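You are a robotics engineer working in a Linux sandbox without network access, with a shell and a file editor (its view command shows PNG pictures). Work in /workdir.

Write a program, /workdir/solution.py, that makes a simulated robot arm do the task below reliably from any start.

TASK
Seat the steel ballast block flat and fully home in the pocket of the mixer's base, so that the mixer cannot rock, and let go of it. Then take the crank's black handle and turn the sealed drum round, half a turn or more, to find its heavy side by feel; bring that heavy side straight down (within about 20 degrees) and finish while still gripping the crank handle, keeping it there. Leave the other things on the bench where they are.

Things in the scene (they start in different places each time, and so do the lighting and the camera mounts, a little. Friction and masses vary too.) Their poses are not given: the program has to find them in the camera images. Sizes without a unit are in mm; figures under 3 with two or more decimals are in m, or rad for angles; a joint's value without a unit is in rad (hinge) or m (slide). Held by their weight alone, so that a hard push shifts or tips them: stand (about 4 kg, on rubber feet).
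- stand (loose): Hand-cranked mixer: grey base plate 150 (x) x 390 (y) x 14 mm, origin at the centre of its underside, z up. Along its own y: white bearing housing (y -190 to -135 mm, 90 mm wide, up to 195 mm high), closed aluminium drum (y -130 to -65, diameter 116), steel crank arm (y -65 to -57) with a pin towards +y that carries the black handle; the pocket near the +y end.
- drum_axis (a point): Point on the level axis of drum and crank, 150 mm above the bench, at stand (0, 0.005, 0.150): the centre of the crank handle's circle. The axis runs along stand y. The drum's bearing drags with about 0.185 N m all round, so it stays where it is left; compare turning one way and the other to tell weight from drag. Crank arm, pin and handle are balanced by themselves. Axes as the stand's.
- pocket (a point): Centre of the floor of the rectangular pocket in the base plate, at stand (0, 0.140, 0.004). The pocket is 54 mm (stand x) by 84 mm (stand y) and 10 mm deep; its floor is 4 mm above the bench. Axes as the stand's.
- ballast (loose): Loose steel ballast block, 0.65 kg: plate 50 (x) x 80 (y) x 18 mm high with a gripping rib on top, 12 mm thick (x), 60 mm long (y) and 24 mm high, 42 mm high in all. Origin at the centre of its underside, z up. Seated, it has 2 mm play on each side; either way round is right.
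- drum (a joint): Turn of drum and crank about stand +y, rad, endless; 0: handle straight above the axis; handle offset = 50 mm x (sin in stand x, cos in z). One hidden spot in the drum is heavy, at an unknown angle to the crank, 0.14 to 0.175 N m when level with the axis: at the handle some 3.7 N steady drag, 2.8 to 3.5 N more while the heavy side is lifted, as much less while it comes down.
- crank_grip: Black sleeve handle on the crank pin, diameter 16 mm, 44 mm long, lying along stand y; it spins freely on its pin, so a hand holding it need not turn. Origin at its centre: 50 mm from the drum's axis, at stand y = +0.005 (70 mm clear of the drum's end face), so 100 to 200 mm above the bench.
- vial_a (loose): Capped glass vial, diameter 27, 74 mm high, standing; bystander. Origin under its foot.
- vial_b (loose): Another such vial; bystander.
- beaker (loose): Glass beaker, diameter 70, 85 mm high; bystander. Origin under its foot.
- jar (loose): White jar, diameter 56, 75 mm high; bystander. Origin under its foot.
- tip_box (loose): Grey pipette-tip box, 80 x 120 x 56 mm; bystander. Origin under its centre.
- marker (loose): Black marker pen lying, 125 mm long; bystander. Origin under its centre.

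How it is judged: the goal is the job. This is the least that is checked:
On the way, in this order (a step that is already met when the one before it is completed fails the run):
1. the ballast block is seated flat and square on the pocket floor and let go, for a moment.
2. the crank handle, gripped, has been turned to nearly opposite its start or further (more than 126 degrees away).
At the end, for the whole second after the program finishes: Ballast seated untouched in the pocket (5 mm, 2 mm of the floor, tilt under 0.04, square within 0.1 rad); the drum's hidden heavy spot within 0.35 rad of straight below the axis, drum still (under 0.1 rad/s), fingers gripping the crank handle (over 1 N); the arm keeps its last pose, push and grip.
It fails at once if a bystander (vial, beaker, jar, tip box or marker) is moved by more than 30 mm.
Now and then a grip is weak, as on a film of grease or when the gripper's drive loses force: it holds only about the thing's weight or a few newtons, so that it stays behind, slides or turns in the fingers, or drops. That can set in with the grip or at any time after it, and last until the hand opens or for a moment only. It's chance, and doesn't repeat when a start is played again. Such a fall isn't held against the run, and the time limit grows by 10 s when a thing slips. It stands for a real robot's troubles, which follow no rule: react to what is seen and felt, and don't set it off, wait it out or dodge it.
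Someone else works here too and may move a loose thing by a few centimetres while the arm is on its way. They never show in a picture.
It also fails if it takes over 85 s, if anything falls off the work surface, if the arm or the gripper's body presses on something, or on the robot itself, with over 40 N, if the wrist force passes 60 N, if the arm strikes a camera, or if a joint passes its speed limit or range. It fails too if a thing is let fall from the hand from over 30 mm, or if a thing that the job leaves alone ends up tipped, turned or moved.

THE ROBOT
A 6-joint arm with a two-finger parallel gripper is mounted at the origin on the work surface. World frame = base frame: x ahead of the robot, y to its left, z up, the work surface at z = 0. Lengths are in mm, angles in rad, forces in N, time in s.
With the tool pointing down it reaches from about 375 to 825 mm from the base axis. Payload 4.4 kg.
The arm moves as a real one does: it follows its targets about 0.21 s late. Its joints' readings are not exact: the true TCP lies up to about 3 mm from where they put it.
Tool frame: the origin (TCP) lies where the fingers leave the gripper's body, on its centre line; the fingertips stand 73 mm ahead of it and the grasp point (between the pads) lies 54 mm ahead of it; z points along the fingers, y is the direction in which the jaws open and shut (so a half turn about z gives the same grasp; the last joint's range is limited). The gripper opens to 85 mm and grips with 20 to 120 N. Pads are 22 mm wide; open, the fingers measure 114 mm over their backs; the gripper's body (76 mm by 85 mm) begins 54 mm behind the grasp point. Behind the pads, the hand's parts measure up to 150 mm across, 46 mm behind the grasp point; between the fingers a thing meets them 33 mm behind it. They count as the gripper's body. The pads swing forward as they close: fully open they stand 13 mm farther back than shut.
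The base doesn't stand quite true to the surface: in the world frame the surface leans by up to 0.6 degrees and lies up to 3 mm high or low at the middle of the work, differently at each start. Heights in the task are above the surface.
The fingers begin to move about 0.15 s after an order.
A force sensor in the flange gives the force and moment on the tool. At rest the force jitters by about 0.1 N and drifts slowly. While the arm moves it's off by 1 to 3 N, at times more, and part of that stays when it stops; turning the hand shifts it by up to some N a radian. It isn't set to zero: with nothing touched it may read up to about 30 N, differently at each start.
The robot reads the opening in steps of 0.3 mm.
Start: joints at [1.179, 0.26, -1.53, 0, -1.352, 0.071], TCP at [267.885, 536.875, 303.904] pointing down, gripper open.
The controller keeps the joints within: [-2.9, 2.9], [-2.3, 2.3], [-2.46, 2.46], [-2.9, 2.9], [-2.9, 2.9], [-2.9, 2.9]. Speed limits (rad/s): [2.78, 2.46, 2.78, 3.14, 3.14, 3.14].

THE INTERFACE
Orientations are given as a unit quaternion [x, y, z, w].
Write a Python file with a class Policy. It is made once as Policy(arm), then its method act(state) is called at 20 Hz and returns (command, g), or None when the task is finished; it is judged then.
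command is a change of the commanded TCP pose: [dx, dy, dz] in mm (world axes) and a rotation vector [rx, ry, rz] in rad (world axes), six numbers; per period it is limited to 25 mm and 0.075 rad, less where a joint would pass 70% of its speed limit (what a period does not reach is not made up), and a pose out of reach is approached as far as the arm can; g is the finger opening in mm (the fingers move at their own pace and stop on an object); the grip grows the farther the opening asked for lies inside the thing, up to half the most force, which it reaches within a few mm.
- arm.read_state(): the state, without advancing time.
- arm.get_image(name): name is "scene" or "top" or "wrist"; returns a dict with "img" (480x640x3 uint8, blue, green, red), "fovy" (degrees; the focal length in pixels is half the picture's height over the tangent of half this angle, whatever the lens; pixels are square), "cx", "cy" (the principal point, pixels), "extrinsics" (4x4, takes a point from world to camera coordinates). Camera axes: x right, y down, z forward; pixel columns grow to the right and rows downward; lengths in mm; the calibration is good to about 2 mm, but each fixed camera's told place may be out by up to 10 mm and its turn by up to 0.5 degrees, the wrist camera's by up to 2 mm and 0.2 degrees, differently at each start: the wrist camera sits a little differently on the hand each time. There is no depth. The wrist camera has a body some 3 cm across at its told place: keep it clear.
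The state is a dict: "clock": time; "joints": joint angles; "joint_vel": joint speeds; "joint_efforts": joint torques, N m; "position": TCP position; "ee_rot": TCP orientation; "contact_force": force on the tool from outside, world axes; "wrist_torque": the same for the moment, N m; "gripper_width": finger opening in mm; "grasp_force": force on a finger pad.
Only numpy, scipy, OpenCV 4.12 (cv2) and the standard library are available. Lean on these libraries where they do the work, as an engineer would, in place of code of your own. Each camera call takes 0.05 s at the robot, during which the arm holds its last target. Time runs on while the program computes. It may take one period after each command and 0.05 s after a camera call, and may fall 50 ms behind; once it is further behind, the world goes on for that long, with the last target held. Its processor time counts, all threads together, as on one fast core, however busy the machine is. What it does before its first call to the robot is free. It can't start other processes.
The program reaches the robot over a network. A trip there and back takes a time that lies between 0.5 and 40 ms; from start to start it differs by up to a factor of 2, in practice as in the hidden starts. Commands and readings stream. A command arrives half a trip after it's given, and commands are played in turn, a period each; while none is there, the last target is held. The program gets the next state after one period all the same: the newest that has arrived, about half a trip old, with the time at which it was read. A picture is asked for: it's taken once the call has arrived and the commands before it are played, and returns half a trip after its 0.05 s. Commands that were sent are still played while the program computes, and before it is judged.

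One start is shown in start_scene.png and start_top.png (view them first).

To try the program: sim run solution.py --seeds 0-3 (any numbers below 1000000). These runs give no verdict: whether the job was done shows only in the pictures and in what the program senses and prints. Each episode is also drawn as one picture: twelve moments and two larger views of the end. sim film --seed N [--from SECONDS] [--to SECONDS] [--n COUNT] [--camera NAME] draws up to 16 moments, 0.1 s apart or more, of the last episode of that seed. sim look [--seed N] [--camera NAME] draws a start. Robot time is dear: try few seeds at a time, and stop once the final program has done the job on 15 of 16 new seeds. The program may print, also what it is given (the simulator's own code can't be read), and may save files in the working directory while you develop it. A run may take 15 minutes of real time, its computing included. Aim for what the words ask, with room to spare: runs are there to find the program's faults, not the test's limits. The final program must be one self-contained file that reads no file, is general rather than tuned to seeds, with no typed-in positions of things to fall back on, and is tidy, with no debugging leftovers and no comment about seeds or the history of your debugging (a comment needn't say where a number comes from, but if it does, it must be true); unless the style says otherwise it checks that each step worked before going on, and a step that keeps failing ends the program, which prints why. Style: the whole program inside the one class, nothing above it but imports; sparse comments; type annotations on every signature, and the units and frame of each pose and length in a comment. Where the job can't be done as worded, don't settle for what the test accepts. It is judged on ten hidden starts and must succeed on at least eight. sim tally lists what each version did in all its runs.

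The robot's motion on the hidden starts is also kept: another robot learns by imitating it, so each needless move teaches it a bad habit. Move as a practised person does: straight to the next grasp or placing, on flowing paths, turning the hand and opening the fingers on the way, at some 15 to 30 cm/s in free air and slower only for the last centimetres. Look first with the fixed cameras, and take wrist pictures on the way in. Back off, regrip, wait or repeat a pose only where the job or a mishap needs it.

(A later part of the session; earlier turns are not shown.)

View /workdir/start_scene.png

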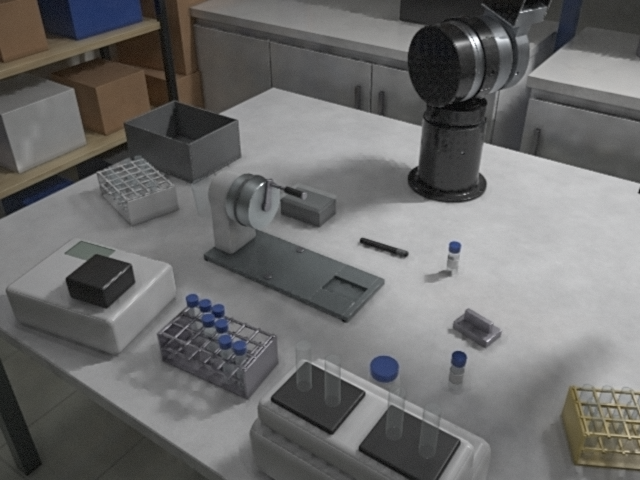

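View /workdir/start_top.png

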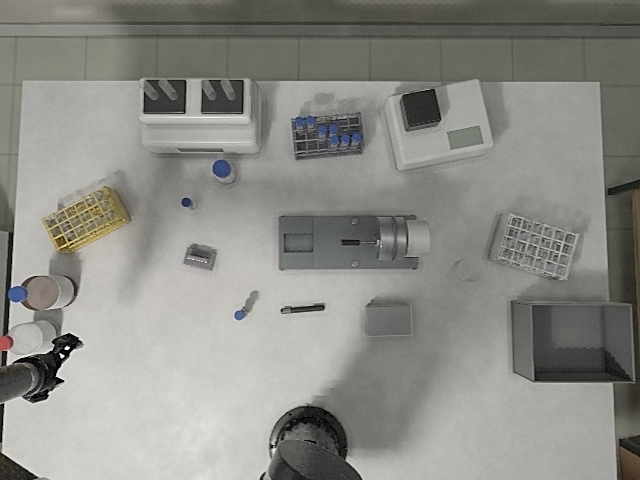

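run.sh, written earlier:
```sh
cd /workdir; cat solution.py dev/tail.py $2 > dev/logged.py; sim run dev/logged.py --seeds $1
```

```bash
cd /workdir && cat -n solution.py | sed -n 1,360p
```

```bash
cd /workdir && cat -n solution.py | sed -n 360,720p
```

```bash
cd /workdir && cat dev/t8.py dev/tail.py dev/run.sh dev/t6.py; ls data; sim tally
```

```text
     1	import itertools
     2	from collections import deque
     3	from types import SimpleNamespace
     4	from typing import Any, Callable, Generator, Iterable, Optional, Sequence
     5	
     6	import cv2
     7	import numpy as np
     8	from scipy.spatial.distance import cdist
     9	from scipy.spatial.transform import Rotation
    10	
    11	
    12	class Policy:
    13	    """Seats the ballast in the mixer's pocket, then cranks the drum's heavy side down.
    14	
    15	    Units are mm, rad, N and s. A pose is a 4x4 matrix that takes its own frame to the world
    16	    frame, unless a comment names another. The steps are generators, one command per period.
    17	    """
    18	
    19	    Command = tuple[np.ndarray, float]
    20	    Steps = Generator[Command, None, Any]
    21	    Fit = tuple[float, np.ndarray]  # score, pose
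    22	
    23	    PERIOD = 0.05  # s
    24	    ACCEL = 700.0  # mm/s^2
    25	    FAST = 260.0  # mm/s
    26	    TRIES = 4
    27	    SEEN = 0.55  # least score of a fit to a wrist picture
    28	
    29	    # Tool axes in the frame of a thing that is gripped from above, across its own x.
    30	    DOWN = np.array([[0.0, 1, 0, 0], [1, 0, 0, 0], [0, 0, -1, 0], [0, 0, 0, 1]])
    31	    GRASP_DEPTH = 54.0  # mm along tool z
    32	    OPEN = 46.0  # mm between the pads
    33	    RIB_GRIP = 99.0  # mm, TCP above the ballast's underside
    34	    CARRY = 42.0  # mm, ballast's underside above the bench
    35	    POCKET = np.array([0.0, 140.0, 4.0])  # mm, stand frame
    36	    AXIS = np.array([0.0, 5.0, 150.0])  # mm, stand frame
    37	    CRANK = 50.0  # mm
    38	    SPIN = 1.0  # rad/s
    39	    SWEEP = 4.0  # rad turned before the heavy side is judged
    40	    PRESS = 9.0  # N, down on the crank where it points up or down: keeps the mixer's feet from sliding
    41	    GIVE = 0.25  # mm/s that the circle's centre yields per N of side load on the handle
    42	    WIDEN = 0.08  # mm/s per N, likewise its radius
    43	    FOLLOW = 2.0  # 1/s, at which the hand's lag along the circle is made up
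    44	
    45	    # Base, shoulder, elbow and wrist joints, as measured on the arm.
    46	    FRICTION = np.array([21.0, 34.0, 26.0, 6.5])  # N m
    47	    LAG = np.array([0.0038, 0.0056, 0.0063, 0.0044])  # rad by which friction holds each back under load
    48	
    49	    def __init__(self, arm: Any) -> None:
    50	        cv2.setNumThreads(1)
    51	        self.arm = arm
    52	        self.job = self._job()
    53	        self.stand_model = self._model((75, 195), 2.5, 14, [
    54	            *(((s * 27, 98, 14), (s * 27, 182, 14)) for s in (-1, 1)),
    55	            *(((-75, y, 14), (75, y, 14)) for y in (98, 182))], hidden=-70)
    56	        # The ballast's edges are rounded, so they show a little inside its size.
    57	        self.ballast_model = self._model((24.3, 39.2), 0.6, 17.4, [
    58	            *(((s * 5.3, -29, 41.6), (s * 5.3, 29, 41.6)) for s in (-1, 1)),
    59	            *(((-5, s * 29.3, 41.6), (5, s * 29.3, 41.6)) for s in (-1, 1))], hidden=-40)
    60	        self.state: dict = {}
    61	        self.forces: list[np.ndarray] = []  # N and N m, world axes, one reading per period
    62	        self.target = np.eye(4)  # commanded TCP pose
    63	        self.velocity = np.zeros(3)  # mm/s, of the target, world axes
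    64	        self.opening = self.OPEN  # mm, commanded
    65	        self.mount = np.eye(4)  # tool pose in the wrist camera's frame
    66	        self.stand = np.eye(4)
    67	        self.ballast = np.eye(4)
    68	        self.angle = 0.0  # rad, the crank's
    69	        self.caps = np.zeros((0, 2))  # mm, world x and y of points on the vials' and the jar's caps
    70	        self.felt: list[tuple[float, float, float]] = []  # crank angle, sense of turning, push in N
    71	
    72	    def act(self, state: dict) -> Optional[Command]:
    73	        self.state = state
    74	        self.forces.append(np.r_[state["contact_force"], state["wrist_torque"]])
    75	        try:
    76	            return next(self.job, None)
    77	        except RuntimeError as error:
    78	            print(f"Stopped at {state['clock']:.1f} s: {error}")
    79	            return None
    80	
    81	    # ---------------------------------------------------------------- geometry
    82	
    83	    @staticmethod
    84	    def _pose(at: Sequence[float], yaw: float = 0.0) -> np.ndarray:
    85	        c, s = np.cos(yaw), np.sin(yaw)
    86	        return np.array([[c, -s, 0, at[0]], [s, c, 0, at[1]], [0, 0, 1, at[2]], [0, 0, 0, 1]])
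    87	
    88	    @staticmethod
    89	    def _yaw(pose: np.ndarray) -> float:
    90	        return float(np.arctan2(-pose[0, 1], pose[1, 1]))
    91	
    92	    @staticmethod
    93	    def _wrap(angle: Any, period: float = 2 * np.pi) -> Any:
    94	        return (angle + period / 2) % period - period / 2
    95	
    96	    @staticmethod
    97	    def _apply(pose: np.ndarray, points: Any) -> np.ndarray:
    98	        return np.asarray(points) @ pose[:3, :3].T + pose[:3, 3]
    99	
   100	    @staticmethod
   101	    def _nudge(pose: np.ndarray, change: np.ndarray) -> np.ndarray:
   102	        """Moves a pose by a shift (mm) and a rotation vector (rad) in its own frame."""
   103	        step = np.eye(4)
   104	        step[:3, :3], step[:3, 3] = Rotation.from_rotvec(change[3:]).as_matrix(), change[:3]
   105	        return pose @ step
   106	
   107	    def _turned(self, pose: np.ndarray, pivot: Sequence[float], turn: Sequence[float]) -> np.ndarray:
   108	        """Turns a pose by a rotation vector (rad) about a pivot (mm), both in its own frame."""
   109	        return self._nudge(pose, np.r_[pivot, turn]) @ self._pose(np.negative(pivot))
   110	
   111	    @staticmethod
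   112	    def _radial(angle: Any) -> np.ndarray:
   113	        """Unit vector from the drum's axis to the handle, stand frame."""
   114	        return np.stack([np.sin(angle), np.zeros_like(angle), np.cos(angle)], -1)
   115	
   116	    # ---------------------------------------------------------------- vision
   117	
   118	    @staticmethod
   119	    def _model(half: Sequence[float], low: float, high: float, marks: list, hidden: float) -> SimpleNamespace:
   120	        """Edges of a plate (half sizes, heights) and of the marks on it, in mm in its own frame.
   121	
   122	        An edge is a start, an end, the direction it is seen from, and the direction in which the
   123	        bench shows beside it, if it does. Sides are left out below y = `hidden`. The outline holds
   124	        the edges of the top face as (start, end, outward) for the coarse search.
   125	        """
   126	        x, y, up, none = *half, np.array([0, 0, 1.0]), np.zeros(3)
   127	        sides = [((s * x, max(-y, hidden)), (s * x, y), (s, 0)) for s in (-1, 1)]
   128	        sides += [((-x, s * y), (x, s * y), (0, s)) for s in (-1, 1) if s * y > hidden]
   129	        edges = [(start, end, up, none) for start, end in marks]
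   130	        for start, end, (u, v) in sides:
   131	            out = np.array([u, v, 0.0])
   132	            edges += [((*start, high), (*end, high), -out, out), ((*start, high), (*end, high), out, none),
   133	                      ((*start, low), (*end, low), out, out)]
   134	        outline = sides + [(start[:2], end[:2], (0, 0)) for start, end in marks if start[2] == high]
   135	        return SimpleNamespace(edges=np.array(edges, float), outline=np.array(outline, float), height=high)
   136	
   137	    @staticmethod
   138	    def _best(fits: Iterable[Fit]) -> Fit:
   139	        return max(fits, key=lambda fit: fit[0])
   140	
   141	    def _view(self, name: str) -> SimpleNamespace:
   142	        """A picture with its projection from world mm to pixels. `log` is its log brightness,
   143	        `warmth` its red against blue (the bench is warmer than metal, in shadow too), and `clear`
   144	        is 0 on what is to be ignored, such as coloured things."""
   145	        shot = self.arm.get_image(name)
   146	        grey = cv2.cvtColor(shot["img"], cv2.COLOR_BGR2GRAY).astype(np.float32)
   147	        blue, _, red = cv2.split(shot["img"].astype(np.float32) + 5)
   148	        warmth = cv2.GaussianBlur(np.log(red / blue), (0, 0), 0.7)
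   149	        coloured = np.abs(cv2.blur(warmth, (5, 5)) - np.median(warmth[::8, ::8])) > 0.3
   150	        focal = grey.shape[0] / 2 / np.tan(np.radians(shot["fovy"]) / 2)
   151	        lens = np.array([[focal, 0, shot["cx"]], [0, focal, shot["cy"]], [0, 0, 1]])
   152	        camera = np.linalg.inv(shot["extrinsics"])
   153	        return SimpleNamespace(
   154	            log=cv2.GaussianBlur(np.log(grey + 20), (0, 0), 0.7), focal=focal,
   155	            camera=camera, eye=camera[:3, 3], projection=lens @ np.asarray(shot["extrinsics"])[:3],
   156	            warmth=warmth, clear=1 - cv2.dilate(coloured.astype(np.float32), np.ones((11, 11))))
   157	
   158	    def _pixels(self, view: SimpleNamespace, points: np.ndarray) -> np.ndarray:
   159	        image = self._apply(view.projection, points)
   160	        return image[..., :2] / image[..., 2:]
   161	
   162	    @staticmethod
   163	    def _sample(image: np.ndarray, pixels: np.ndarray, border: int = cv2.BORDER_REPLICATE) -> np.ndarray:
   164	        grid = pixels.reshape(len(pixels), -1, 2).astype(np.float32)
   165	        return cv2.remap(image, grid, None, cv2.INTER_LINEAR, borderMode=border).reshape(pixels.shape[:-1])
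   166	
   167	    def _hide(self, view: SimpleNamespace, pose: np.ndarray, low: Sequence[float], high: Sequence[float]) -> None:
   168	        """Masks out a box, given by two corners in mm in the frame of `pose`."""
   169	        corners = self._apply(pose, list(itertools.product(*zip(low, high))))
   170	        cv2.fillConvexPoly(view.clear, cv2.convexHull(self._pixels(view, corners).astype(np.int32)), 0.0)
   171	
   172	    def _search(self, view: SimpleNamespace, model: SimpleNamespace, centre: np.ndarray, radius: float,
   173	                yaws: Sequence[float], cell: float, count: int, margin: float = 0.0) -> list[Fit]:
   174	        """Best level poses of a model's outline within `radius` mm of `centre` (world mm), scored.
   175	        `cell` is the step in mm; edges within `margin` mm around the outline count against it."""
   176	        height = np.array([0, 0, model.height])
   177	        ends = np.rint(model.outline[:, :2] / cell).astype(int)
   178	        reach = int(radius / cell)
   179	        inner, outer = (np.abs(ends).max((0, 1)) + round(m / cell) for m in (margin / 3, margin))
   180	        half = reach + outer + 3
   181	        size, span = tuple(int(n) for n in 2 * half + 1), 2 * reach + 1
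   182	        apart = max(2.5 * cell, margin)
   183	        layers = cv2.merge([view.log, view.warmth, view.clear])
   184	
   185	        def total(table: np.ndarray, box: np.ndarray) -> np.ndarray:
   186	            """Sum over a box of cells at every trial position, from an integral image."""
   187	            (x0, y0), (x1, y1) = box + half - reach
   188	            rows = table[y1 + 1:y1 + 1 + span] - table[y0:y0 + span]
   189	            return np.abs(rows[:, x1 + 1:x1 + 1 + span] - rows[:, x0:x0 + span])
   190	
   191	        found = []
   192	        for yaw in yaws:
   193	            # Cells of a plan view at the outline's height, to world mm.
   194	            plan = self._pose(centre + height, yaw) @ np.array(
   195	                [[cell, 0, -cell * half[0]], [0, cell, -cell * half[1]], [0, 0, 0], [0, 0, 1]])
   196	            log, warmth, clear = cv2.split(cv2.warpPerspective(
   197	                layers, view.projection @ plan, size, flags=cv2.INTER_LINEAR | cv2.WARP_INVERSE_MAP))
   198	            clear = cv2.erode(clear, None)
   199	            unknown = 0.2 * (1 - clear)
   200	            across = [np.abs(cv2.Sobel(log, -1, 1 - k, k)) for k in (0, 1)]
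   201	            sharp = [cv2.integral(np.clip(2 * (across[k] - across[1 - k]), 0, 1) * clear + unknown, sdepth=cv2.CV_32F)
   202	                     for k in (0, 1)]
   203	            warming = [cv2.Sobel(warmth, -1, 1 - k, k, ksize=5) * clear / 2 for k in (0, 1)]
   204	            score = np.zeros((span, span), np.float32)
   205	            for line, outward in zip(ends, model.outline[:, 2]):
   206	                k, length = int(line[0, 1] == line[1, 1]), float(np.sum(line[1] - line[0]) + 1)
   207	                score += np.sqrt(total(sharp[k], line) / length) / len(ends)
   208	                if outward.any():
   209	                    rim = cv2.integral(np.clip(warming[k] * float(outward[k]), 0, 1) + unknown, sdepth=cv2.CV_32F)
   210	                    score += total(rim, line) / length / len(ends)
   211	            if margin:
   212	                busy = cv2.integral(np.minimum(across[0] + across[1] + 1 - clear, 1), sdepth=cv2.CV_32F)
   213	                ring = total(busy, np.array([-outer, outer])) - total(busy, np.array([-inner, inner]))
   214	                score -= 2 * ring / float(np.prod(2 * outer + 1) - np.prod(2 * inner + 1))
   215	            for _ in range(count):
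   216	                _, best, _, peak = cv2.minMaxLoc(score)
   217	                cv2.circle(score, peak, round(apart / cell), -np.inf, -1)
   218	                found.append((best, self._pose((plan @ [*(peak + half - reach), 1])[:3] - height, yaw)))
   219	        kept = []
   220	        for best, pose in sorted(found, key=lambda item: -item[0]):
   221	            if len(kept) < count and all(np.linalg.norm(pose[:2, 3] - p[:2, 3]) > apart for _, p in kept):
   222	                kept.append((best, pose))
   223	        return kept
   224	
   225	    def _profiles(self, view: SimpleNamespace, model: SimpleNamespace, pose: np.ndarray,
   226	                  reach: int) -> tuple[np.ndarray, np.ndarray, np.ndarray]:
   227	        """For each visible piece of a model's edges: the edge strength within `reach` pixels across it,
   228	        its shift in pixels per mm and rad that the model moves in its own frame, and whether it is a mark."""
   229	        eye = self._apply(np.linalg.inv(pose), view.eye)
   230	        pieces, kinds = [], []
   231	        for start, end, facing, outward in model.edges:
   232	            if facing @ (eye - start) > 0:
   233	                count = max(round(np.linalg.norm(end - start) / 10), 1)
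   234	                pieces.append(np.linspace(start, end, 6 * count + 2)[1:-1].reshape(count, 6, 3))
   235	                kinds += [(facing, outward)] * count
   236	        points = np.concatenate(pieces)
   237	        pixels = self._pixels(view, self._apply(pose, points))
   238	        seen = self._sample(view.clear, pixels, cv2.BORDER_CONSTANT).min(1) > 0.99
   239	        if seen.sum() < 10:
   240	            return np.zeros((1, 2 * reach + 1)), np.zeros((1, 6)), np.zeros(1, bool)
   241	        middle, pixels, kinds = points[seen].mean(1), pixels[seen], np.array(kinds)[seen]
   242	        normal = (pixels[:, -1] - pixels[:, 0])[:, ::-1] * (1, -1)
   243	        normal /= np.linalg.norm(normal, axis=1, keepdims=True)
   244	        moves = [middle + axis for axis in np.eye(3)] + [middle + np.cross(axis, middle) / 100 for axis in np.eye(3)]
   245	        shifts = self._pixels(view, self._apply(pose, moves)) - self._pixels(view, self._apply(pose, middle))
   246	        jacobian = (shifts * normal).sum(2).T * (1, 1, 1, 100, 100, 100)
   247	
   248	        grid = pixels[:, :, None] + np.arange(-reach, reach + 1)[:, None] * normal[:, None, None]
   249	        slope, warming = (np.gradient(self._sample(layer, grid).mean(1), axis=1) for layer in (view.log, view.warmth))
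   250	        slope = np.abs(slope)
   251	        slope = np.maximum(slope - 0.7 * cv2.blur(slope, (11, 1)), 0)  # shadows have soft edges
   252	        warming = np.maximum(warming * np.sign((jacobian[:, :3] * kinds[:, 1]).sum(1, keepdims=True)), 0)
   253	        return slope / (slope + 0.02) + warming / (warming + 0.015), jacobian, kinds[:, 0, 2] > 0
   254	
   255	    def _fit(self, view: SimpleNamespace, model: SimpleNamespace, pose: np.ndarray, shift: float,
   256	             rise: float, turn: float, tilt: float = 0.002) -> Fit:
   257	        """Aligns a model's edges with a picture, from a pose good to `shift` and `rise` mm and
   258	        `turn` and `tilt` rad. The score is the mean edge strength, less if the marks don't show."""
   259	        reach = 30
   260	        strength, jacobian, _ = self._profiles(view, model, pose, reach)
   261	        ray = self._apply(np.linalg.inv(pose), view.eye) - model.edges[:, :2].mean((0, 1))
   262	        axes = np.zeros((4, 6))
   263	        axes[0, 0], axes[1, 1], axes[2, :3], axes[3, 5] = shift, shift, rise * ray / ray[2], turn
   264	        trials = np.stack(np.meshgrid(*(np.linspace(-1, 1, n) for n in (13, 13, 5, 5))), -1).reshape(-1, 4) @ axes
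   265	        columns = np.clip(trials @ jacobian.T + reach + 0.5, 0, 2 * reach).astype(int)
   266	        widened = cv2.GaussianBlur(strength, (5, 1), 1.0)
   267	        pose = self._nudge(pose, trials[widened[np.arange(len(strength)), columns].sum(1).argmax()])
   268	
   269	        reach = 8
   270	        strength, jacobian, marks = self._profiles(view, model, pose, reach)
   271	        offsets = np.arange(-reach, reach + 1)
   272	        prior = np.diag(np.array([shift, shift, rise, tilt, tilt, turn]) ** -2.0)
   273	        change = np.zeros(6)
   274	        for width in np.geomspace(2.5, 1.0, 20):
   275	            weight = strength ** 3 * np.exp(-0.5 * ((offsets - (jacobian @ change)[:, None]) / width) ** 2)
   276	            weight /= weight.sum(1, keepdims=True) + 0.1
   277	            change = np.linalg.solve(jacobian.T * weight.sum(1) @ jacobian + prior, jacobian.T @ weight @ offsets)
   278	        near = np.abs(offsets - (jacobian @ change)[:, None]) < 1.2
   279	        support = (strength * near).max(1)
   280	        lacking = np.maximum(0.45 - support[marks], -0.1).sum() / (marks.sum() + 3)
   281	        return float(support.mean() - max(lacking, 0)), self._nudge(pose, change)
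   282	
   283	    def _handle_contrast(self, view: SimpleNamespace, stand: np.ndarray, centres: np.ndarray) -> np.ndarray:
   284	        """How well the dark sleeve's outline fits the picture at each centre (mm, stand frame)."""
   285	        sight = self._apply(np.linalg.inv(stand), view.eye) - centres
   286	        band = max(1.5, 1.3 * np.linalg.norm(sight[0]) / view.focal)  # mm
   287	        front = sight * (1, 0, 1) / np.hypot(sight[:, :1], sight[:, 2:])
   288	        along = np.array([0.0, 1.0, 0.0])
   289	        side = np.cross(along, front)
   290	        borders = [([centres + s * 7.7 * side + y * along for y in np.linspace(-18, 18, 10)], s * side, 1.0)
   291	                   for s in (-1, 1)]
   292	        borders += [([centres + y * along + 8 * front + x * side for x in (-3, 0, 3)], np.sign(y) * along, 0.5)
   293	                    for y in (-19.5, 22.5)]
   294	        score = np.zeros(len(centres))
   295	        for points, outward, weight in borders:
   296	            outside, *inside = (self._pixels(view, self._apply(stand, points + k * band * outward))
   297	                                for k in (1, -0.6, -1.2))
   298	            step = self._sample(view.log, outside) - np.min([self._sample(view.log, at) for at in inside], 0)
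   299	            score += weight * (np.tanh(step / 0.4) * self._sample(view.clear, outside)).mean(0) / 3
   300	        return score
   301	
   302	    def _wrist_view(self) -> SimpleNamespace:
   303	        """A wrist picture, with the tool's pose at that moment and the fingers masked out."""
   304	        view = self._view("wrist")
   305	        view.tool = view.camera @ self.mount
   306	        gap = self.state["gripper_width"] / 2
   307	        for s in (-1, 1):
   308	            self._hide(view, view.tool, (-11, s * gap, 20), (11, s * (gap + 16), 71))
   309	            self._hide(view, view.tool, (-20, s * (gap - 3), -5), (20, s * (gap + 62), 22))
   310	        return view
   311	
   312	    def _survey(self) -> None:
   313	        """Finds the stand, the crank and the ballast with the fixed cameras."""
   314	        top, scene = self._view("top"), self._view("scene")
   315	        self.mount = np.linalg.inv(self._view("wrist").camera) @ self._tool()
   316	        below = top.eye - top.camera[:3, 2] * top.eye[2] / top.camera[2, 2]  # mid-picture, on the bench
   317	        yaws = np.radians(np.arange(-180, 180, 4))
   318	        score, stand = self._search(top, self.stand_model, below, 300, yaws, 4.0, 1)[0]
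   319	        if score < 0.65:
   320	            raise RuntimeError("the mixer is not to be seen")
   321	        self.stand = self._fit(top, self.stand_model, stand, 5, 0.5, 0.035)[1]
   322	        stand = self._search(scene, self.stand_model, stand[:3, 3], 45, [self._yaw(self.stand)], 2.5, 1)[0][1]
   323	        stand = self._fit(scene, self.stand_model, stand, 3, 0.5, 0.02)[1]
   324	        angles = np.linspace(-np.pi, np.pi, 240)
   325	        centres = self.AXIS + self.CRANK * self._radial(angles)
   326	        contrast = self._handle_contrast(top, self.stand, centres) + self._handle_contrast(scene, stand, centres)
   327	        self.angle = angles[contrast.argmax()]
   328	
   329	        rows, columns = np.nonzero(top.clear == 0)
   330	        on_caps = np.c_[columns, rows, np.ones(len(rows))] @ np.linalg.inv(
   331	            top.projection @ self._pose((0, 0, 75))[:, [0, 1, 3]]).T
   332	        self.caps = on_caps[:, :2] / on_caps[:, 2:]
   333	
   334	        self._hide(top, self.stand, (-75, -195, 0), (75, 195, 14))
   335	        found = []
   336	        yaws = np.radians(np.arange(-90, 90, 9))
   337	        for score, pose in self._search(top, self.ballast_model, below, 420, yaws, 2.8, 4, margin=36):
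   338	            there = pose[:3, 3] + stand[:3, 3] - self.stand[:3, 3]  # where the scene camera would put it
   339	            score += self._search(scene, self.ballast_model, there, 20, [self._yaw(pose)], 2.0, 1)[0][0]
   340	            found.append((score, pose))
   341	        score, pose = self._best(found)
   342	        if score < 1.3:
   343	            raise RuntimeError("the ballast is not to be seen")
   344	        self.ballast = self._facing(self._fit(top, self.ballast_model, pose, 3, 0.5, 0.08)[1])
   345	
   346	    def _see_stand(self, view: SimpleNamespace, radius: float) -> bool:
   347	        """Updates the stand's pose from a wrist picture, looking up to `radius` mm away."""
   348	        yaws = self._yaw(self.stand) + np.linspace(-1, 1, 9) * radius / 300
   349	        guesses = [pose for _, pose in self._search(view, self.stand_model, self.stand[:3, 3], radius, yaws, 2.0, 3)]
   350	        score, pose = self._best(self._fit(view, self.stand_model, pose, 5, 4, 0.025) for pose in guesses)
   351	        if score > self.SEEN:
   352	            self.stand = pose
   353	        return score > self.SEEN
   354	
   355	    def _see_ballast(self, view: SimpleNamespace, radius: float) -> bool:
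   356	        """Updates the loose ballast's pose from a wrist picture, looking up to `radius` mm away."""
   357	        by_stand = np.all(np.abs(self._apply(np.linalg.inv(self.stand), self.ballast[:3, 3])[:2]) < (150, 265))
   358	        rests = [(0, 0, 0)]  # lift in mm, pitch, roll
   359	        if by_stand:
   360	            # It may lie on the base plate or lean on an edge. The plate is as cold in colour,
```

```text
   360	            # It may lie on the base plate or lean on an edge. The plate is as cold in colour,
   361	            # and its own edges form rectangles of the ballast's size.
   362	            rests += [(14, 0, 0), (9, 0.16, 0), (9, -0.16, 0), (9, 0, 0.24), (9, 0, -0.24)]
   363	            self._see_stand(view, 40)
   364	            view.warmth[:] = 0
   365	            for low, high in (((-76, -195), (-74, 196)), ((74, -195), (76, 196)), ((-76, 194), (76, 196))):
   366	                self._hide(view, self.stand, (*low, 2), (*high, 14))
   367	        yaws = self._yaw(self.ballast) + np.radians(np.arange(-90, 90, 6))
   368	        centre = np.r_[self.ballast[:2, 3], self.stand[2, 3]]
   369	        fits = []
   370	        for _, pose in self._search(view, self.ballast_model, centre, radius, yaws, 1.5, 6 if by_stand else 3):
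   371	            ray = view.eye - self._apply(pose, (0, 0, 18))
   372	            for lift, pitch, roll in rests:
   373	                guess = self._turned(self._pose(ray * lift / ray[2]) @ pose, (0, 0, 18), (pitch, roll, 0))
   374	                fits.append(self._fit(view, self.ballast_model, guess, 5, 4, 0.06, 0.08 if pitch or roll else 0.002))
   375	        score, pose = self._best(fits)
   376	        if score > self.SEEN:
   377	            self.ballast = self._facing(pose)
   378	        return score > self.SEEN
   379	
   380	    def _see_held(self, view: SimpleNamespace, gripped: np.ndarray) -> np.ndarray:
   381	        """The ballast's pose in the tool frame, which is `gripped` unless it has slid or swung since.
   382	        Masks it out of the picture."""
   383	        def guess(slide: float, pitch: float) -> np.ndarray:
   384	            return self._turned(view.tool @ self._pose((0, 0, slide)) @ gripped, (0, 0, 34), (pitch, 0, 0))
   385	
   386	        score, ballast = self._fit(view, self.ballast_model, guess(0, 0), 0.2, 0.5, 0.004)
   387	        fits = [(score + 0.08, ballast)]
   388	        fits += [self._fit(view, self.ballast_model, guess(slide, 0), 0.2, 1, 0.004) for slide in range(4, 21, 3)]
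   389	        if self._best(fits)[0] < 0.62:
   390	            fits += [self._fit(view, self.ballast_model, guess(slide, pitch), 3, 3, 0.01, 0.05)
   391	                     for slide in (0, 8, 16) for pitch in (-0.3, -0.15, 0.15, 0.3)]
   392	        ballast = self._best(fits)[1]
   393	        self._hide(view, ballast, (-27, -42, -1), (27, 42, 20))
   394	        self._hide(view, ballast, (-8, -32, 18), (8, 32, 44))
   395	        return np.linalg.inv(view.tool) @ ballast
   396	
   397	    def _see_handle(self, view: SimpleNamespace) -> tuple[float, float]:
   398	        """The best contrast of the handle near the crank angle expected, and its angle."""
   399	        angles = self.angle + np.linspace(-0.8, 0.8, 321)
   400	        contrast = self._handle_contrast(view, self.stand, self.AXIS + self.CRANK * self._radial(angles))
   401	        return float(contrast.max()), float(angles[contrast.argmax()])
   402	
   403	    def _see_handle_depth(self) -> float:
   404	        """Where the gripped handle sits along the fingers, in mm from the TCP; good for comparing only."""
   405	        view = self._wrist_view()
   406	        depths = self.GRASP_DEPTH + np.arange(-30.0, 31.0)
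   407	        contrast = self._handle_contrast(view, view.tool @ self.DOWN, np.outer(depths, (0, 0, -1)))
   408	        return float(depths[contrast.argmax()])
   409	
   410	    def _facing(self, ballast: np.ndarray) -> np.ndarray:
   411	        """The ballast's pose, taken the way round that is nearer to the stand's."""
   412	        return ballast if ballast[:3, 1] @ self.stand[:3, 1] > 0 else ballast @ self._pose((0, 0, 0), np.pi)
   413	
   414	    # ---------------------------------------------------------------- motion
   415	
   416	    def _tool(self) -> np.ndarray:
   417	        pose = self._pose(self.state["position"])
   418	        pose[:3, :3] = Rotation.from_quat(self.state["ee_rot"]).as_matrix()
   419	        return pose
   420	
   421	    def _grasp_point(self) -> np.ndarray:
   422	        return self._apply(self._tool(), (0, 0, self.GRASP_DEPTH))
   423	
   424	    def _above(self, thing: np.ndarray, offset: Sequence[float]) -> np.ndarray:
   425	        """Tool pose pointing down at `offset` (mm, in the thing's frame), jaws along its x."""
   426	        return thing @ self._pose(offset) @ self.DOWN
   427	
   428	    def _wrench(self, periods: int) -> np.ndarray:
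   429	        return np.mean(self.forces[-periods:], 0)
   430	
   431	    def _command(self, pose: np.ndarray) -> Command:
   432	        shift = pose[:3, 3] - self.target[:3, 3]
   433	        turn = Rotation.from_matrix(pose[:3, :3] @ self.target[:3, :3].T).as_rotvec()
   434	        self.target, self.velocity = pose.copy(), shift / self.PERIOD
   435	        return np.r_[shift, turn], self.opening
   436	
   437	    def _hold(self, seconds: float, until: Callable[[], bool] = bool) -> Steps:
   438	        for _ in range(round(seconds / self.PERIOD)):
   439	            if until():
   440	                return True
   441	            yield self._command(self.target)
   442	        return until()
   443	
   444	    def _go(self, goal: np.ndarray, speed: float, within: float = 0.0, leave: float = 0.0,
   445	            until: Callable[[], bool] = bool) -> Steps:
   446	        """Steers the target towards a pose, to pass `within` mm of it at `leave` mm/s.
   447	        Returns whether `until` cut the move short."""
   448	        while not until():
   449	            pose = self.target.copy()
   450	            gap = goal[:3, 3] - pose[:3, 3]
   451	            distance = np.linalg.norm(gap)
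   452	            turn = Rotation.from_matrix(goal[:3, :3] @ pose[:3, :3].T)
   453	            if distance <= within + 1e-6 and turn.magnitude() < 0.002 + within / 300:
   454	                return False
   455	            ahead = max(distance - within, 1e-6)
   456	            wanted = min(speed, np.sqrt(leave ** 2 + self.ACCEL * ahead))
   457	            change = gap / max(distance, 1e-6) * wanted - self.velocity
   458	            change *= min(1.0, self.ACCEL * self.PERIOD / max(np.linalg.norm(change), 1e-6))
   459	            step = (self.velocity + change) * self.PERIOD
   460	            if distance < max(np.linalg.norm(step), 0.5):
   461	                step = gap
   462	            share = min(1.0, 1.3 * max(np.linalg.norm(step), 0.5) / ahead, 0.05 / max(turn.magnitude(), 1e-6))
   463	            pose[:3, 3] += step
   464	            pose[:3, :3] = (turn ** share).as_matrix() @ pose[:3, :3]
   465	            yield self._command(pose)
   466	        return True
   467	
   468	    def _approach(self, goal: np.ndarray) -> Steps:
   469	        """Lowers the open fingers round a thing; returns whether they got there untouched."""
   470	        zero = self._wrench(6)
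   471	
   472	        def bumped() -> bool:
   473	            return self._wrench(1)[2] - zero[2] > 8
   474	
   475	        return not ((yield from self._go(goal, 80, until=bumped)) or (yield from self._hold(0.15, bumped)))
   476	
   477	    def _grip(self, width: float) -> Steps:
   478	        """Closes the fingers; returns whether they hold something about `width` mm thick firmly."""
   479	        self.opening = 0.0
   480	        yield from self._hold(0.9, lambda: self.state["grasp_force"] > 40 or self.state["gripper_width"] < width - 5)
   481	        return self.state["grasp_force"] > 20 and abs(self.state["gripper_width"] - width) < 4
   482	
   483	    def _let_go(self) -> Steps:
   484	        """Opens the fingers and draws them up clear."""
   485	        self.opening = self.OPEN
   486	        yield from self._hold(1.0, lambda: self._empty() or self.state["gripper_width"] > 20)
   487	        yield from self._go(self._pose((0, 0, 40)) @ self.target, self.FAST, 15, 150)
   488	
   489	    def _empty(self) -> bool:
   490	        return self.state["gripper_width"] < 7
   491	
   492	    # ---------------------------------------------------------------- ballast
   493	
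   494	    def _pick(self) -> Steps:
   495	        """Grips the ballast's rib, looking on the way in; returns whether the grip is good."""
   496	        for height, radius in ((80, 90), (190, 170)):
   497	            level = self._pose(self.ballast[:3, 3], self._yaw(self.ballast))
   498	            yield from self._go(self._above(level, (0, 0, self.RIB_GRIP + height)), self.FAST, 35, 170)
   499	            if self._see_ballast(self._wrist_view(), radius):
   500	                break
   501	        else:
   502	            raise RuntimeError("the ballast is not to be found standing upright")
   503	        for _ in range(self.TRIES):
   504	            expected = self.ballast[:2, 3]
   505	            yield from self._go(self._above(self.ballast, (0, 0, self.RIB_GRIP + 36)), 170, 6, 70)
   506	            if not self._see_ballast(self._wrist_view(), 60):
   507	                return False
   508	            if np.linalg.norm(self.ballast[:2, 3] - expected) < 8:
   509	                return ((yield from self._approach(self._above(self.ballast, (0, 0, self.RIB_GRIP))))
   510	                        and (yield from self._grip(12.0)))
   511	        return False
   512	
   513	    def _carry_height(self) -> float:
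   514	        """mm above the bench: low, so that a slip does no harm, unless a vial or the jar is in the way."""
   515	        route = np.linspace(self.ballast[:2, 3], self._apply(self.stand, self.POCKET)[:2], 30)
   516	        return self.CARRY + (70 if cdist(route, self.caps).min(initial=np.inf) < 45 else 0)
   517	
   518	    def _place(self) -> Steps:
   519	        """Carries the ballast over and sets it down; returns whether it met the pocket's floor."""
   520	        view = self._wrist_view()
   521	        gripped = np.linalg.inv(view.tool) @ self.ballast  # tool frame; the pads square and centre it
   522	        gripped[:3, :3], gripped[1, 3] = self.DOWN[:3, :3], 0.0
   523	        ballast = self._fit(view, self.ballast_model, view.tool @ gripped, 3, 0.5, 0.01)[1]
   524	        held = gripped = np.linalg.inv(view.tool) @ ballast
   525	        aim = np.zeros(3)  # mm, stand frame: correction learnt from touching the rim
   526	
   527	        def over_pocket(height: float) -> np.ndarray:
   528	            level = self._pose(self._apply(self.stand, self.POCKET + aim + (0, 0, height)), self._yaw(self.stand))
   529	            return level @ np.linalg.inv(held)
   530	
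   531	        def landed() -> bool:
   532	            return self._wrench(1)[2] - zero[2] > 4 or self._empty()
   533	
   534	        carry = self._carry_height()
   535	        if ((yield from self._go(self._pose((0, 0, carry)) @ self.target, 150, 20, 150, self._empty))
   536	                or (yield from self._go(over_pocket(carry - self.POCKET[2]), self.FAST, 35, 150, self._empty))):
   537	            return False
   538	        view = self._wrist_view()
   539	        held = self._see_held(view, gripped)
   540	        self._see_stand(view, 60)
   541	        for _ in range(self.TRIES):
   542	            # From slightly beyond the pocket, so that the elbow is through its sticky reversal before the rim.
   543	            hover = over_pocket(26)
   544	            hover[:2, 3] *= 1 + 3.5 / np.linalg.norm(hover[:2, 3])
   545	            if (yield from self._go(hover, 170, until=self._empty)):
   546	                return False
   547	            view = self._wrist_view()
   548	            held = self._see_held(view, gripped)
   549	            if not self._see_stand(view, 50):
   550	                raise RuntimeError("the pocket is not to be seen")
   551	            yield from self._go(over_pocket(14 + abs(held[2, 3] - gripped[2, 3]) / 2), 45, 1, 10, self._empty)
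   552	            zero = self._wrench(5)
   553	            yield from self._go(over_pocket(-8), 8, until=landed)  # the arm is stiff and answers late
   554	            load = self._wrench(1) - zero
   555	            height = self._apply(np.linalg.inv(self.stand) @ self._tool(), held[:3, 3])[2] - self.POCKET[2]
   556	            yield self._command(self._pose((0, 0, self.state["position"][2] - self.target[2, 3])) @ self.target)
   557	            if self._empty() or height < 5:
   558	                return not self._empty()
   559	            # It came down on the rim, and the moment shows on which side.
   560	            side = self.stand[:3, :3].T @ (-load[4], load[3], 0) / (25, 40, 1)
   561	            aim -= 1.5 * side / np.linalg.norm(side)
   562	        return False
   563	
   564	    def _seated(self) -> bool:
   565	        view = self._wrist_view()
   566	        self._see_stand(view, 30)
   567	        home = self.stand @ self._pose(self.POCKET)
   568	        score, self.ballast = self._fit(view, self.ballast_model, home, 5, 2, 0.06)
   569	        error = np.linalg.inv(home) @ self.ballast
   570	        return score > self.SEEN and np.abs(error[:2, 3]).max() < 3.5 and abs(self._yaw(error)) < 0.08
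   571	
   572	    def _seat(self) -> Steps:
   573	        for _ in range(self.TRIES):
   574	            picked = yield from self._pick()
   575	            placed = picked and (yield from self._place())
   576	            if picked and not placed:
   577	                self.ballast = self._pose(self.state["position"] * (1, 1, 0), self._yaw(self.ballast))
   578	            yield from self._let_go()
   579	            if placed:
   580	                yield from self._go(self._over_handle(80, 45), self.FAST, 70, 200)
   581	                if self._seated():
   582	                    return
   583	        raise RuntimeError("the ballast could not be seated")
   584	
   585	    # ---------------------------------------------------------------- crank
   586	
   587	    def _over_handle(self, back: float, height: float) -> np.ndarray:
   588	        """Tool pose `back` mm along stand y and `height` mm above the one that grips the handle."""
   589	        handle = self.AXIS + self.CRANK * self._radial(self.angle)
   590	        return self._above(self.stand, handle + (0, back, self.GRASP_DEPTH + height))
   591	
   592	    def _reach_handle(self) -> Steps:
   593	        """Brings the open fingers round the handle, looking on the way in; returns whether it could."""
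   594	        for _ in range(self.TRIES):
   595	            yield from self._go(self._over_handle(0, 48), self.FAST, 10, 80)
   596	            view = self._wrist_view()
   597	            score, stand = self._fit(view, self.stand_model, self.stand, 3, 0.5, 0.01)
   598	            if score < self.SEEN:
   599	                yield from self._go(self._over_handle(110, 60), self.FAST)
   600	                if not self._see_stand(self._wrist_view(), 90):
   601	                    raise RuntimeError("the mixer is not where it was")
   602	                continue
   603	            self.stand = stand
   604	            contrast, angle = self._see_handle(view)
   605	            if contrast < 0.35:
   606	                continue
   607	            error, self.angle = abs(angle - self.angle), angle
   608	            if error < 0.25:
   609	                return (yield from self._approach(self._over_handle(0, 0)))
   610	        return False
   611	
   612	    def _heavy_down(self) -> Optional[float]:
   613	        """The crank angle at which the heavy side is down, or None if what was felt makes no sense."""
   614	        angle, sense, push = np.transpose(self.felt)
   615	        terms = np.c_[sense, np.sin(angle), np.cos(angle)]
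   616	        drag, a, b = fit = np.linalg.lstsq(terms, push, rcond=None)[0]
   617	        sound = 2.5 < drag < 6.5 and 1.8 < np.hypot(a, b) < 5.0 and np.std(terms @ fit - push) < 1.1
   618	        return float(np.arctan2(-b, a)) if sound else None
   619	
   620	    def _taken_up(self) -> np.ndarray:
   621	        """The signed share of its friction that each joint's drive is pushing against at rest."""
   622	        _, shoulder, elbow = self.state["joints"][:3]
   623	        upper, fore = np.sin(shoulder), np.sin(shoulder - elbow)
   624	        weight = (0, -123 * upper - 22 * fore, -37 * fore, 0)  # N m
   625	        efforts = self.state["joint_efforts"][[0, 1, 2, 4]] * (1, 1, -1, -1)
   626	        return np.clip((efforts - weight) / self.FRICTION, -1, 1) * (1, 1, 0.7, 1)
   627	
   628	    def _friction_lead(self, velocity: np.ndarray, taken_up: np.ndarray) -> np.ndarray:
   629	        """Shift (mm) and turn (rad), world axes, that make up for the joints' friction at a TCP velocity.
   630	
   631	        Under load a joint trails its target by a fixed angle. Left alone, that angle's flip at each
   632	        reversal throws the hand off the crank's circle hard enough to shift the mixer.
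   633	        """
   634	        base, shoulder = self.state["joints"][:2]
   635	        tcp, up, out = self.state["position"], np.array([0, 0, 1.0]), np.array([np.cos(base), np.sin(base), 0])
   636	        level = np.cross(up, out)
   637	        # Base, shoulder, elbow and wrist joints with the tool pointing down: axes, and points in world mm.
   638	        axes = np.array([up, level, level, level])
   639	        points = np.array([0 * up, 345 * up, 345 * up + 376 * (np.sin(shoulder) * out + np.cos(shoulder) * up),
   640	                           tcp + 293 * up])
   641	        shifts = np.cross(axes, tcp - points)
   642	        rates = np.linalg.solve(np.c_[shifts, axes @ level].T, np.r_[velocity, 0])
   643	        leads = (np.tanh(rates / (0.0006, 0.004, 0.004, 0.003)) - taken_up) * self.LAG
   644	        return np.r_[leads @ shifts, leads[1:].sum() * level]
   645	
   646	    def _crank(self, zero: np.ndarray) -> Steps:
   647	        """Turns the gripped handle, feels for the heavy side and brings it down; returns whether the
   648	        grip lasted. `zero` is the force read with nothing touched (N, world axes)."""
   649	        axes, start = self.stand[:3, :3], self.target.copy()
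   650	        centre = start[:3, 3] - self.CRANK * axes @ self._radial(self.angle)  # of the target's circle, world mm
   651	        hub = self._grasp_point() - self.CRANK * axes @ self._radial(self.angle)  # of the hand's, world mm
   652	        lead, taken_up, radius = np.zeros(6), self._taken_up(), self.CRANK
   653	        aims = deque([self.angle] * 6, 6)  # rad, as commanded during the arm's delay
   654	        aim, rate, goal, arrived = self.angle, 0.0, None, 0
   655	        depth = self._see_handle_depth()
   656	        while arrived < 8:
   657	            offset = axes.T @ (self._grasp_point() - hub)
   658	            moved = self._wrap(np.arctan2(offset[0], offset[2]) - self.angle)
   659	            self.angle += moved
   660	            radial, tangent = self._radial(self.angle + np.array([0, np.pi / 2])) @ axes.T
   661	            stray = np.hypot(offset[0], offset[2]) - self.CRANK
   662	            hub += 0.02 * stray * radial
   663	            force = self._wrench(1)[:3] - zero
   664	            if self.state["grasp_force"] < 20 or abs(stray) > 6 or np.linalg.norm(force) > 46:
   665	                del self.felt[-20:]
   666	                return False
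   667	            if abs(moved) > 0.4 * self.SPIN * self.PERIOD:
   668	                self.felt.append((self.angle, np.sign(moved), -force @ tangent))
   669	
   670	            if self.felt and np.ptp(self.felt, axis=0)[0] > self.SWEEP and (goal is None or abs(goal - aim) > 0.15):
   671	                down = self._heavy_down()
   672	                if down is None:
   673	                    self.felt.clear()
   674	                    return False
   675	                near = aim + 0.4 * rate if goal is None else goal
   676	                goal = near + self._wrap(down - near)
   677	            behind = self.CRANK * (aims[0] - self.angle)  # mm
   678	            left = np.pi if goal is None else goal - aim
   679	            wanted = np.sign(left) * min(self.SPIN, np.sqrt(2.5 * abs(left)), abs(left) / self.PERIOD)
   680	            rate += np.clip(wanted - rate, -2 * self.PERIOD, 2 * self.PERIOD)
   681	            aim += rate * self.PERIOD
   682	            aims.append(aim)
   683	            if abs(left) < 0.005:
   684	                arrived += 1
   685	            else:
   686	                heading = np.sign(rate) * axes @ self._radial(aim + np.pi / 2 - 0.05 * rate)
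   687	                lead += 0.6 * (self._friction_lead(self.SPIN * self.CRANK * heading, taken_up) - lead)
   688	
   689	            outward = force @ radial - self.PRESS * radial[2]
   690	            side = outward * radial + (force @ axes[:, 1]) * axes[:, 1]
   691	            radius += self.WIDEN * outward * self.PERIOD
   692	            centre += (self.GIVE * side + self.FOLLOW * behind * tangent) * self.PERIOD
   693	            pose = self._pose(centre + radius * axes @ self._radial(aim) + lead[:3])
   694	            pose[:3, :3] = Rotation.from_rotvec(lead[3:]).as_matrix() @ start[:3, :3]
   695	            yield self._command(pose)
   696	        return (yield from self._rest_at(goal, depth))
   697	
   698	    def _rest_at(self, goal: float, depth: float) -> Steps:
   699	        """Stops pushing and lets the drum come to rest; returns whether the handle is held at `goal` rad."""
   700	        yield from self._go(self._tool(), 30)
   701	        for _ in range(8):
   702	            before = self._grasp_point()
   703	            yield from self._hold(0.3)
   704	            if np.linalg.norm(self._grasp_point() - before) < 0.4:
   705	                break
   706	        if abs(self.angle - goal) > 0.15 or abs(self._see_handle_depth() - depth) > 9:
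   707	            return False
   708	        yield self._command(self.target)
   709	        return self.state["grasp_force"] > 20
   710	
   711	    def _job(self) -> Steps:
   712	        self.target = self._tool()
   713	        self._survey()
   714	        yield from self._seat()
   715	        free, zero = len(self.forces) - 5, None
   716	        for _ in range(self.TRIES + 1):
   717	            if (yield from self._reach_handle()):
   718	                if zero is None:  # averaged over the way up and down, as the reading depends on the motion
   719	                    zero = self._wrench(len(self.forces) - free)[:3]
   720	                if (yield from self._grip(15.0)) and (yield from self._crank(zero)):
```

```text
import sys;sys.path.insert(0,'dev')
from t2 import *
from pl import load,panel
I=[]
for k in sys.argv[1:]:
    D=load(k);P.mount=D['mount'];i=len(D['shots'])-3;arm.d=D['shots'][i][2];P.state=D['shots'][i][3];v=P._wrist_view();S=D['stand'];an=np.linspace(-1.4,1.4,500);c=P._handle_contrast(v,S,P.AXIS+50*P._radial(an));a=an[c.argmax()];o=arm.d['img'].copy()
    for y in (-22,22):
        q=P._pixels(v,P._apply(S,P.AXIS+50*P._radial(a)+8*P._radial(np.linspace(0,6.28,30))+(0,y,0)));cv2.polylines(o,[np.int32(q*16)],True,(0,0,255),1,cv2.LINE_AA,4)
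    I.append(np.vstack([cv2.resize(o[270:,180:390],None,fx=2,fy=2),panel(an,c,k,420,150)]))
cv2.imwrite('pics/z.png',np.hstack(I))

import pickle as _pk, os as _os
_Base=Policy
class _Arm:
    def __init__(s,a,p): s.a=a;s.p=p
    def get_image(s,n):
        d=s.a.get_image(n);s.p.shots.append((n,s.p.state['clock'],d,dict(s.p.state)));return d
class Policy(_Base):
    def __init__(s,arm):
        s.shots=[];s.log=[];s.fits=[];super().__init__(_Arm(arm,s))
    def say(s,*a):
        np.set_printoptions(precision=2,suppress=True,linewidth=200);print(f"{s.state['clock']:5.2f}",*a)
    def fmt(s,T): return f'{T[:3,3]} yaw {s._yaw(T):.3f} tilt {T[2,:2]}'
    def _fit(s,v,m,*a,**k):
        r=super()._fit(v,m,*a,**k);s.fits.append((len(s.shots)-1,m is s.stand_model,r));return r
    def best(s,st):
        return max([f[2][0] for f in s.fits if f[0]==len(s.shots)-1 and f[1]==st],default=0)
    def _see_stand(s,v,*a):
        r=super()._see_stand(v,*a);s.say(f'stand {r} {s.best(True):.2f}',s._apply(s.stand,s.POCKET),f'{s._yaw(s.stand):.3f}');return r
    def _see_ballast(s,v,*a):
        r=super()._see_ballast(v,*a);s.say(f'ballast {r} {s.best(False):.2f}',s.fmt(s.ballast));return r
    def _see_held(s,*a):
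        r=super()._see_held(*a);s.say(f'held {s.best(False):.2f}',None if r is None else (r[:3,3],r[:3,:3].ravel()[[0,2,5]]));return r
    def _seated(s):
        r=super()._seated();s.say(f'seated {r} {s.best(False):.2f}',s.fmt(np.linalg.inv(s.stand@s._pose(s.POCKET))@s.ballast));return r
    def _pick(s):
        r=yield from super()._pick();s.say('pick',r,s.state['gripper_width'],round(s.state['grasp_force']));return r
    def _place(s):
        r=yield from super()._place();s.say('place',r,s._apply(np.linalg.inv(s.stand),s.state['position'])-s.POCKET);return r
    def _see_handle(s,v):
        r=super()._see_handle(v);s.say(f'handle {s.angle:.2f} -> {r[1]:.2f} contrast {r[0]:.2f} stand {s.best(True):.2f}');return r
    def _carry_height(s):
        r=super()._carry_height();s.say('carry',r,cdist(np.linspace(s.ballast[:2,3],s._apply(s.stand,s.POCKET)[:2],30),s.caps).min().round());return r
    def _crank(s,z):
        s.zero=z;n=len(s.forces);s.say('crank from',s._taken_up(),round(s.angle,2),s.state['gripper_width']);r=yield from super()._crank(z);F=np.array(s.forces[n:]+s.forces[-1:])[:,:3]-z
        s.say('crank',r,round(s.angle,2),'grip',round(s.state['grasp_force']),'maxF',abs(F).max(0),'minFz',F[:,2].min().round(1),'slip',(np.hypot(F[:,0],F[:,1])/(45+F[:,2])).max().round(2),'rms',F.std(0))
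        if len(s.felt)>20:
            a,e,p=np.transpose(s.felt);X=np.c_[e,np.sin(a),np.cos(a)];w=np.linalg.lstsq(X,p,rcond=None)[0];s.say(f'  drag {w[0]:.2f} W {np.hypot(*w[1:]):.2f} res {np.std(X@w-p):.2f} err {s._wrap(s.angle-np.arctan2(-w[2],w[1])):.3f}')
        return r
    def _see_handle_depth(s):
        r=super()._see_handle_depth();s.say('slide',r);return r
    #MORE
    def act(s,st):
        try: r=super().act(st)
        except Exception:
            import traceback;print(traceback.format_exc());r=None
        s.log.append(dict(st,cmd=s.target[:3,3].copy(),g=s.opening,angle=s.angle))
        if not hasattr(s,'f'):
            k=len([f for f in _os.listdir('/workdir/data') if f.startswith('r')]);s.f=open(f'/workdir/data/r{k}.pkl','wb');print('log',k);s.n=[0,0,0]
        _pk.dump((s.log[-1],s.shots[s.n[0]:],s.fits[s.n[1]:],s.felt[s.n[2]:],dict(stand=s.stand,mount=s.mount,zero=getattr(s,'zero',None))),s.f);s.f.flush();s.n=[len(s.shots),len(s.fits),len(s.felt)]
        return r
cd /workdir; cat solution.py dev/tail.py $2 > dev/logged.py; sim run dev/logged.py --seeds $1
import sys;sys.path.insert(0,'dev')
from t2 import *
from pl import load,panel
for k,i in ((7,8),(7,9),(9,8),(3,8),(2,8),(1,8),(5,8)):
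    D=load(k);P.mount=D['mount'];arm.d=D['shots'][i][2];P.state=D['shots'][i][3];v=P._wrist_view();S=D['stand'];an=np.linspace(-1.4,1.4,500);c=P._handle_contrast(v,S,P.AXIS+50*P._radial(an));a=an[c.argmax()];print(k,i,a.round(3),c.max().round(2),c[abs(an-a)>.2].max().round(2))
for k,i in ((7,11),(9,9)):
    D=load(k);P.mount=D['mount'];arm.d=D['shots'][i][2];P.state=D['shots'][i][3];P.stand=D['stand'];print(P._see_slide())
for k in range(12):
    d=pickle.load(open(f'data/g{k}.pkl','rb'))
    arm.get_image=lambda n:d[n];P.state=d['state'];t=time.time();P._survey();print(k,round(time.time()-t,2),round(P.angle,2),fmt(P.ballast),fmt(P.stand))
e0.pkl
e1.pkl
g0.pkl
g1.pkl
g10.pkl
g11.pkl
g2.pkl
g3.pkl
g4.pkl
g5.pkl
g6.pkl
g7.pkl
g8.pkl
g9.pkl
r0.pkl
r1.pkl
r10.pkl
r11.pkl
r12.pkl
r13.pkl
r14.pkl
r15.pkl
r16.pkl
r17.pkl
r18.pkl
r19.pkl
r2.pkl
r20.pkl
r21.pkl
r22.pkl
r23.pkl
r3.pkl
r4.pkl
r5.pkl
r6.pkl
r7.pkl
r8.pkl
r9.pkl
versions 1-5: 16 runs
version 6, dev/logged.py: 1 runs, on seeds 3; peak wrist force 46 N, highest fall 0 mm, largest shift of a thing to be left alone 0 mm
version 7, dev/logged.py: 1 runs, on seeds 4; peak wrist force 60 N, highest fall 0 mm, largest shift of a thing to be left alone 0 mm
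version 8, dev/logged.py: 1 runs, on seeds 5; peak wrist force 25 N, highest fall 0 mm, largest shift of a thing to be left alone 0 mm
version 9, dev/logged.py: 1 runs, on seeds 6; peak wrist force 66 N, highest fall 0 mm, largest shift of a thing to be left alone 1 mm
version 10, dev/logged.py: 1 runs, on seeds 6; peak wrist force 31 N, highest fall 0 mm, largest shift of a thing to be left alone 0 mm
version 11, dev/logged.py: 4 runs, on seeds 7-10; peak wrist force 42 N, highest fall 0 mm, largest shift of a thing to be left alone 0 mm
version 12, dev/logged.py: 4 runs, on seeds 7-10; peak wrist force 34 N, highest fall 0 mm, largest shift of a thing to be left alone 0 mm
version 13, dev/logged.py: 1 runs, on seeds 10; peak wrist force 30 N, highest fall 0 mm, largest shift of a thing to be left alone 0 mm
version 14, dev/logged.py: 1 runs, on seeds 10; peak wrist force 33 N, highest fall 0 mm, largest shift of a thing to be left alone 0 mm
version 15, dev/logged.py: 1 runs, on seeds 9; peak wrist force 46 N, highest fall 0 mm, largest shift of a thing to be left alone 0 mm
version 16, dev/logged.py: 1 runs, on seeds 9; peak wrist force 26 N, highest fall 0 mm, largest shift of a thing to be left alone 0 mm
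version 17, dev/logged.py: 6 runs, on seeds 20-25; peak wrist force 33 N, highest fall 0 mm, largest shift of a thing to be left alone 0 mm
The program as it stands hasn't run.
```

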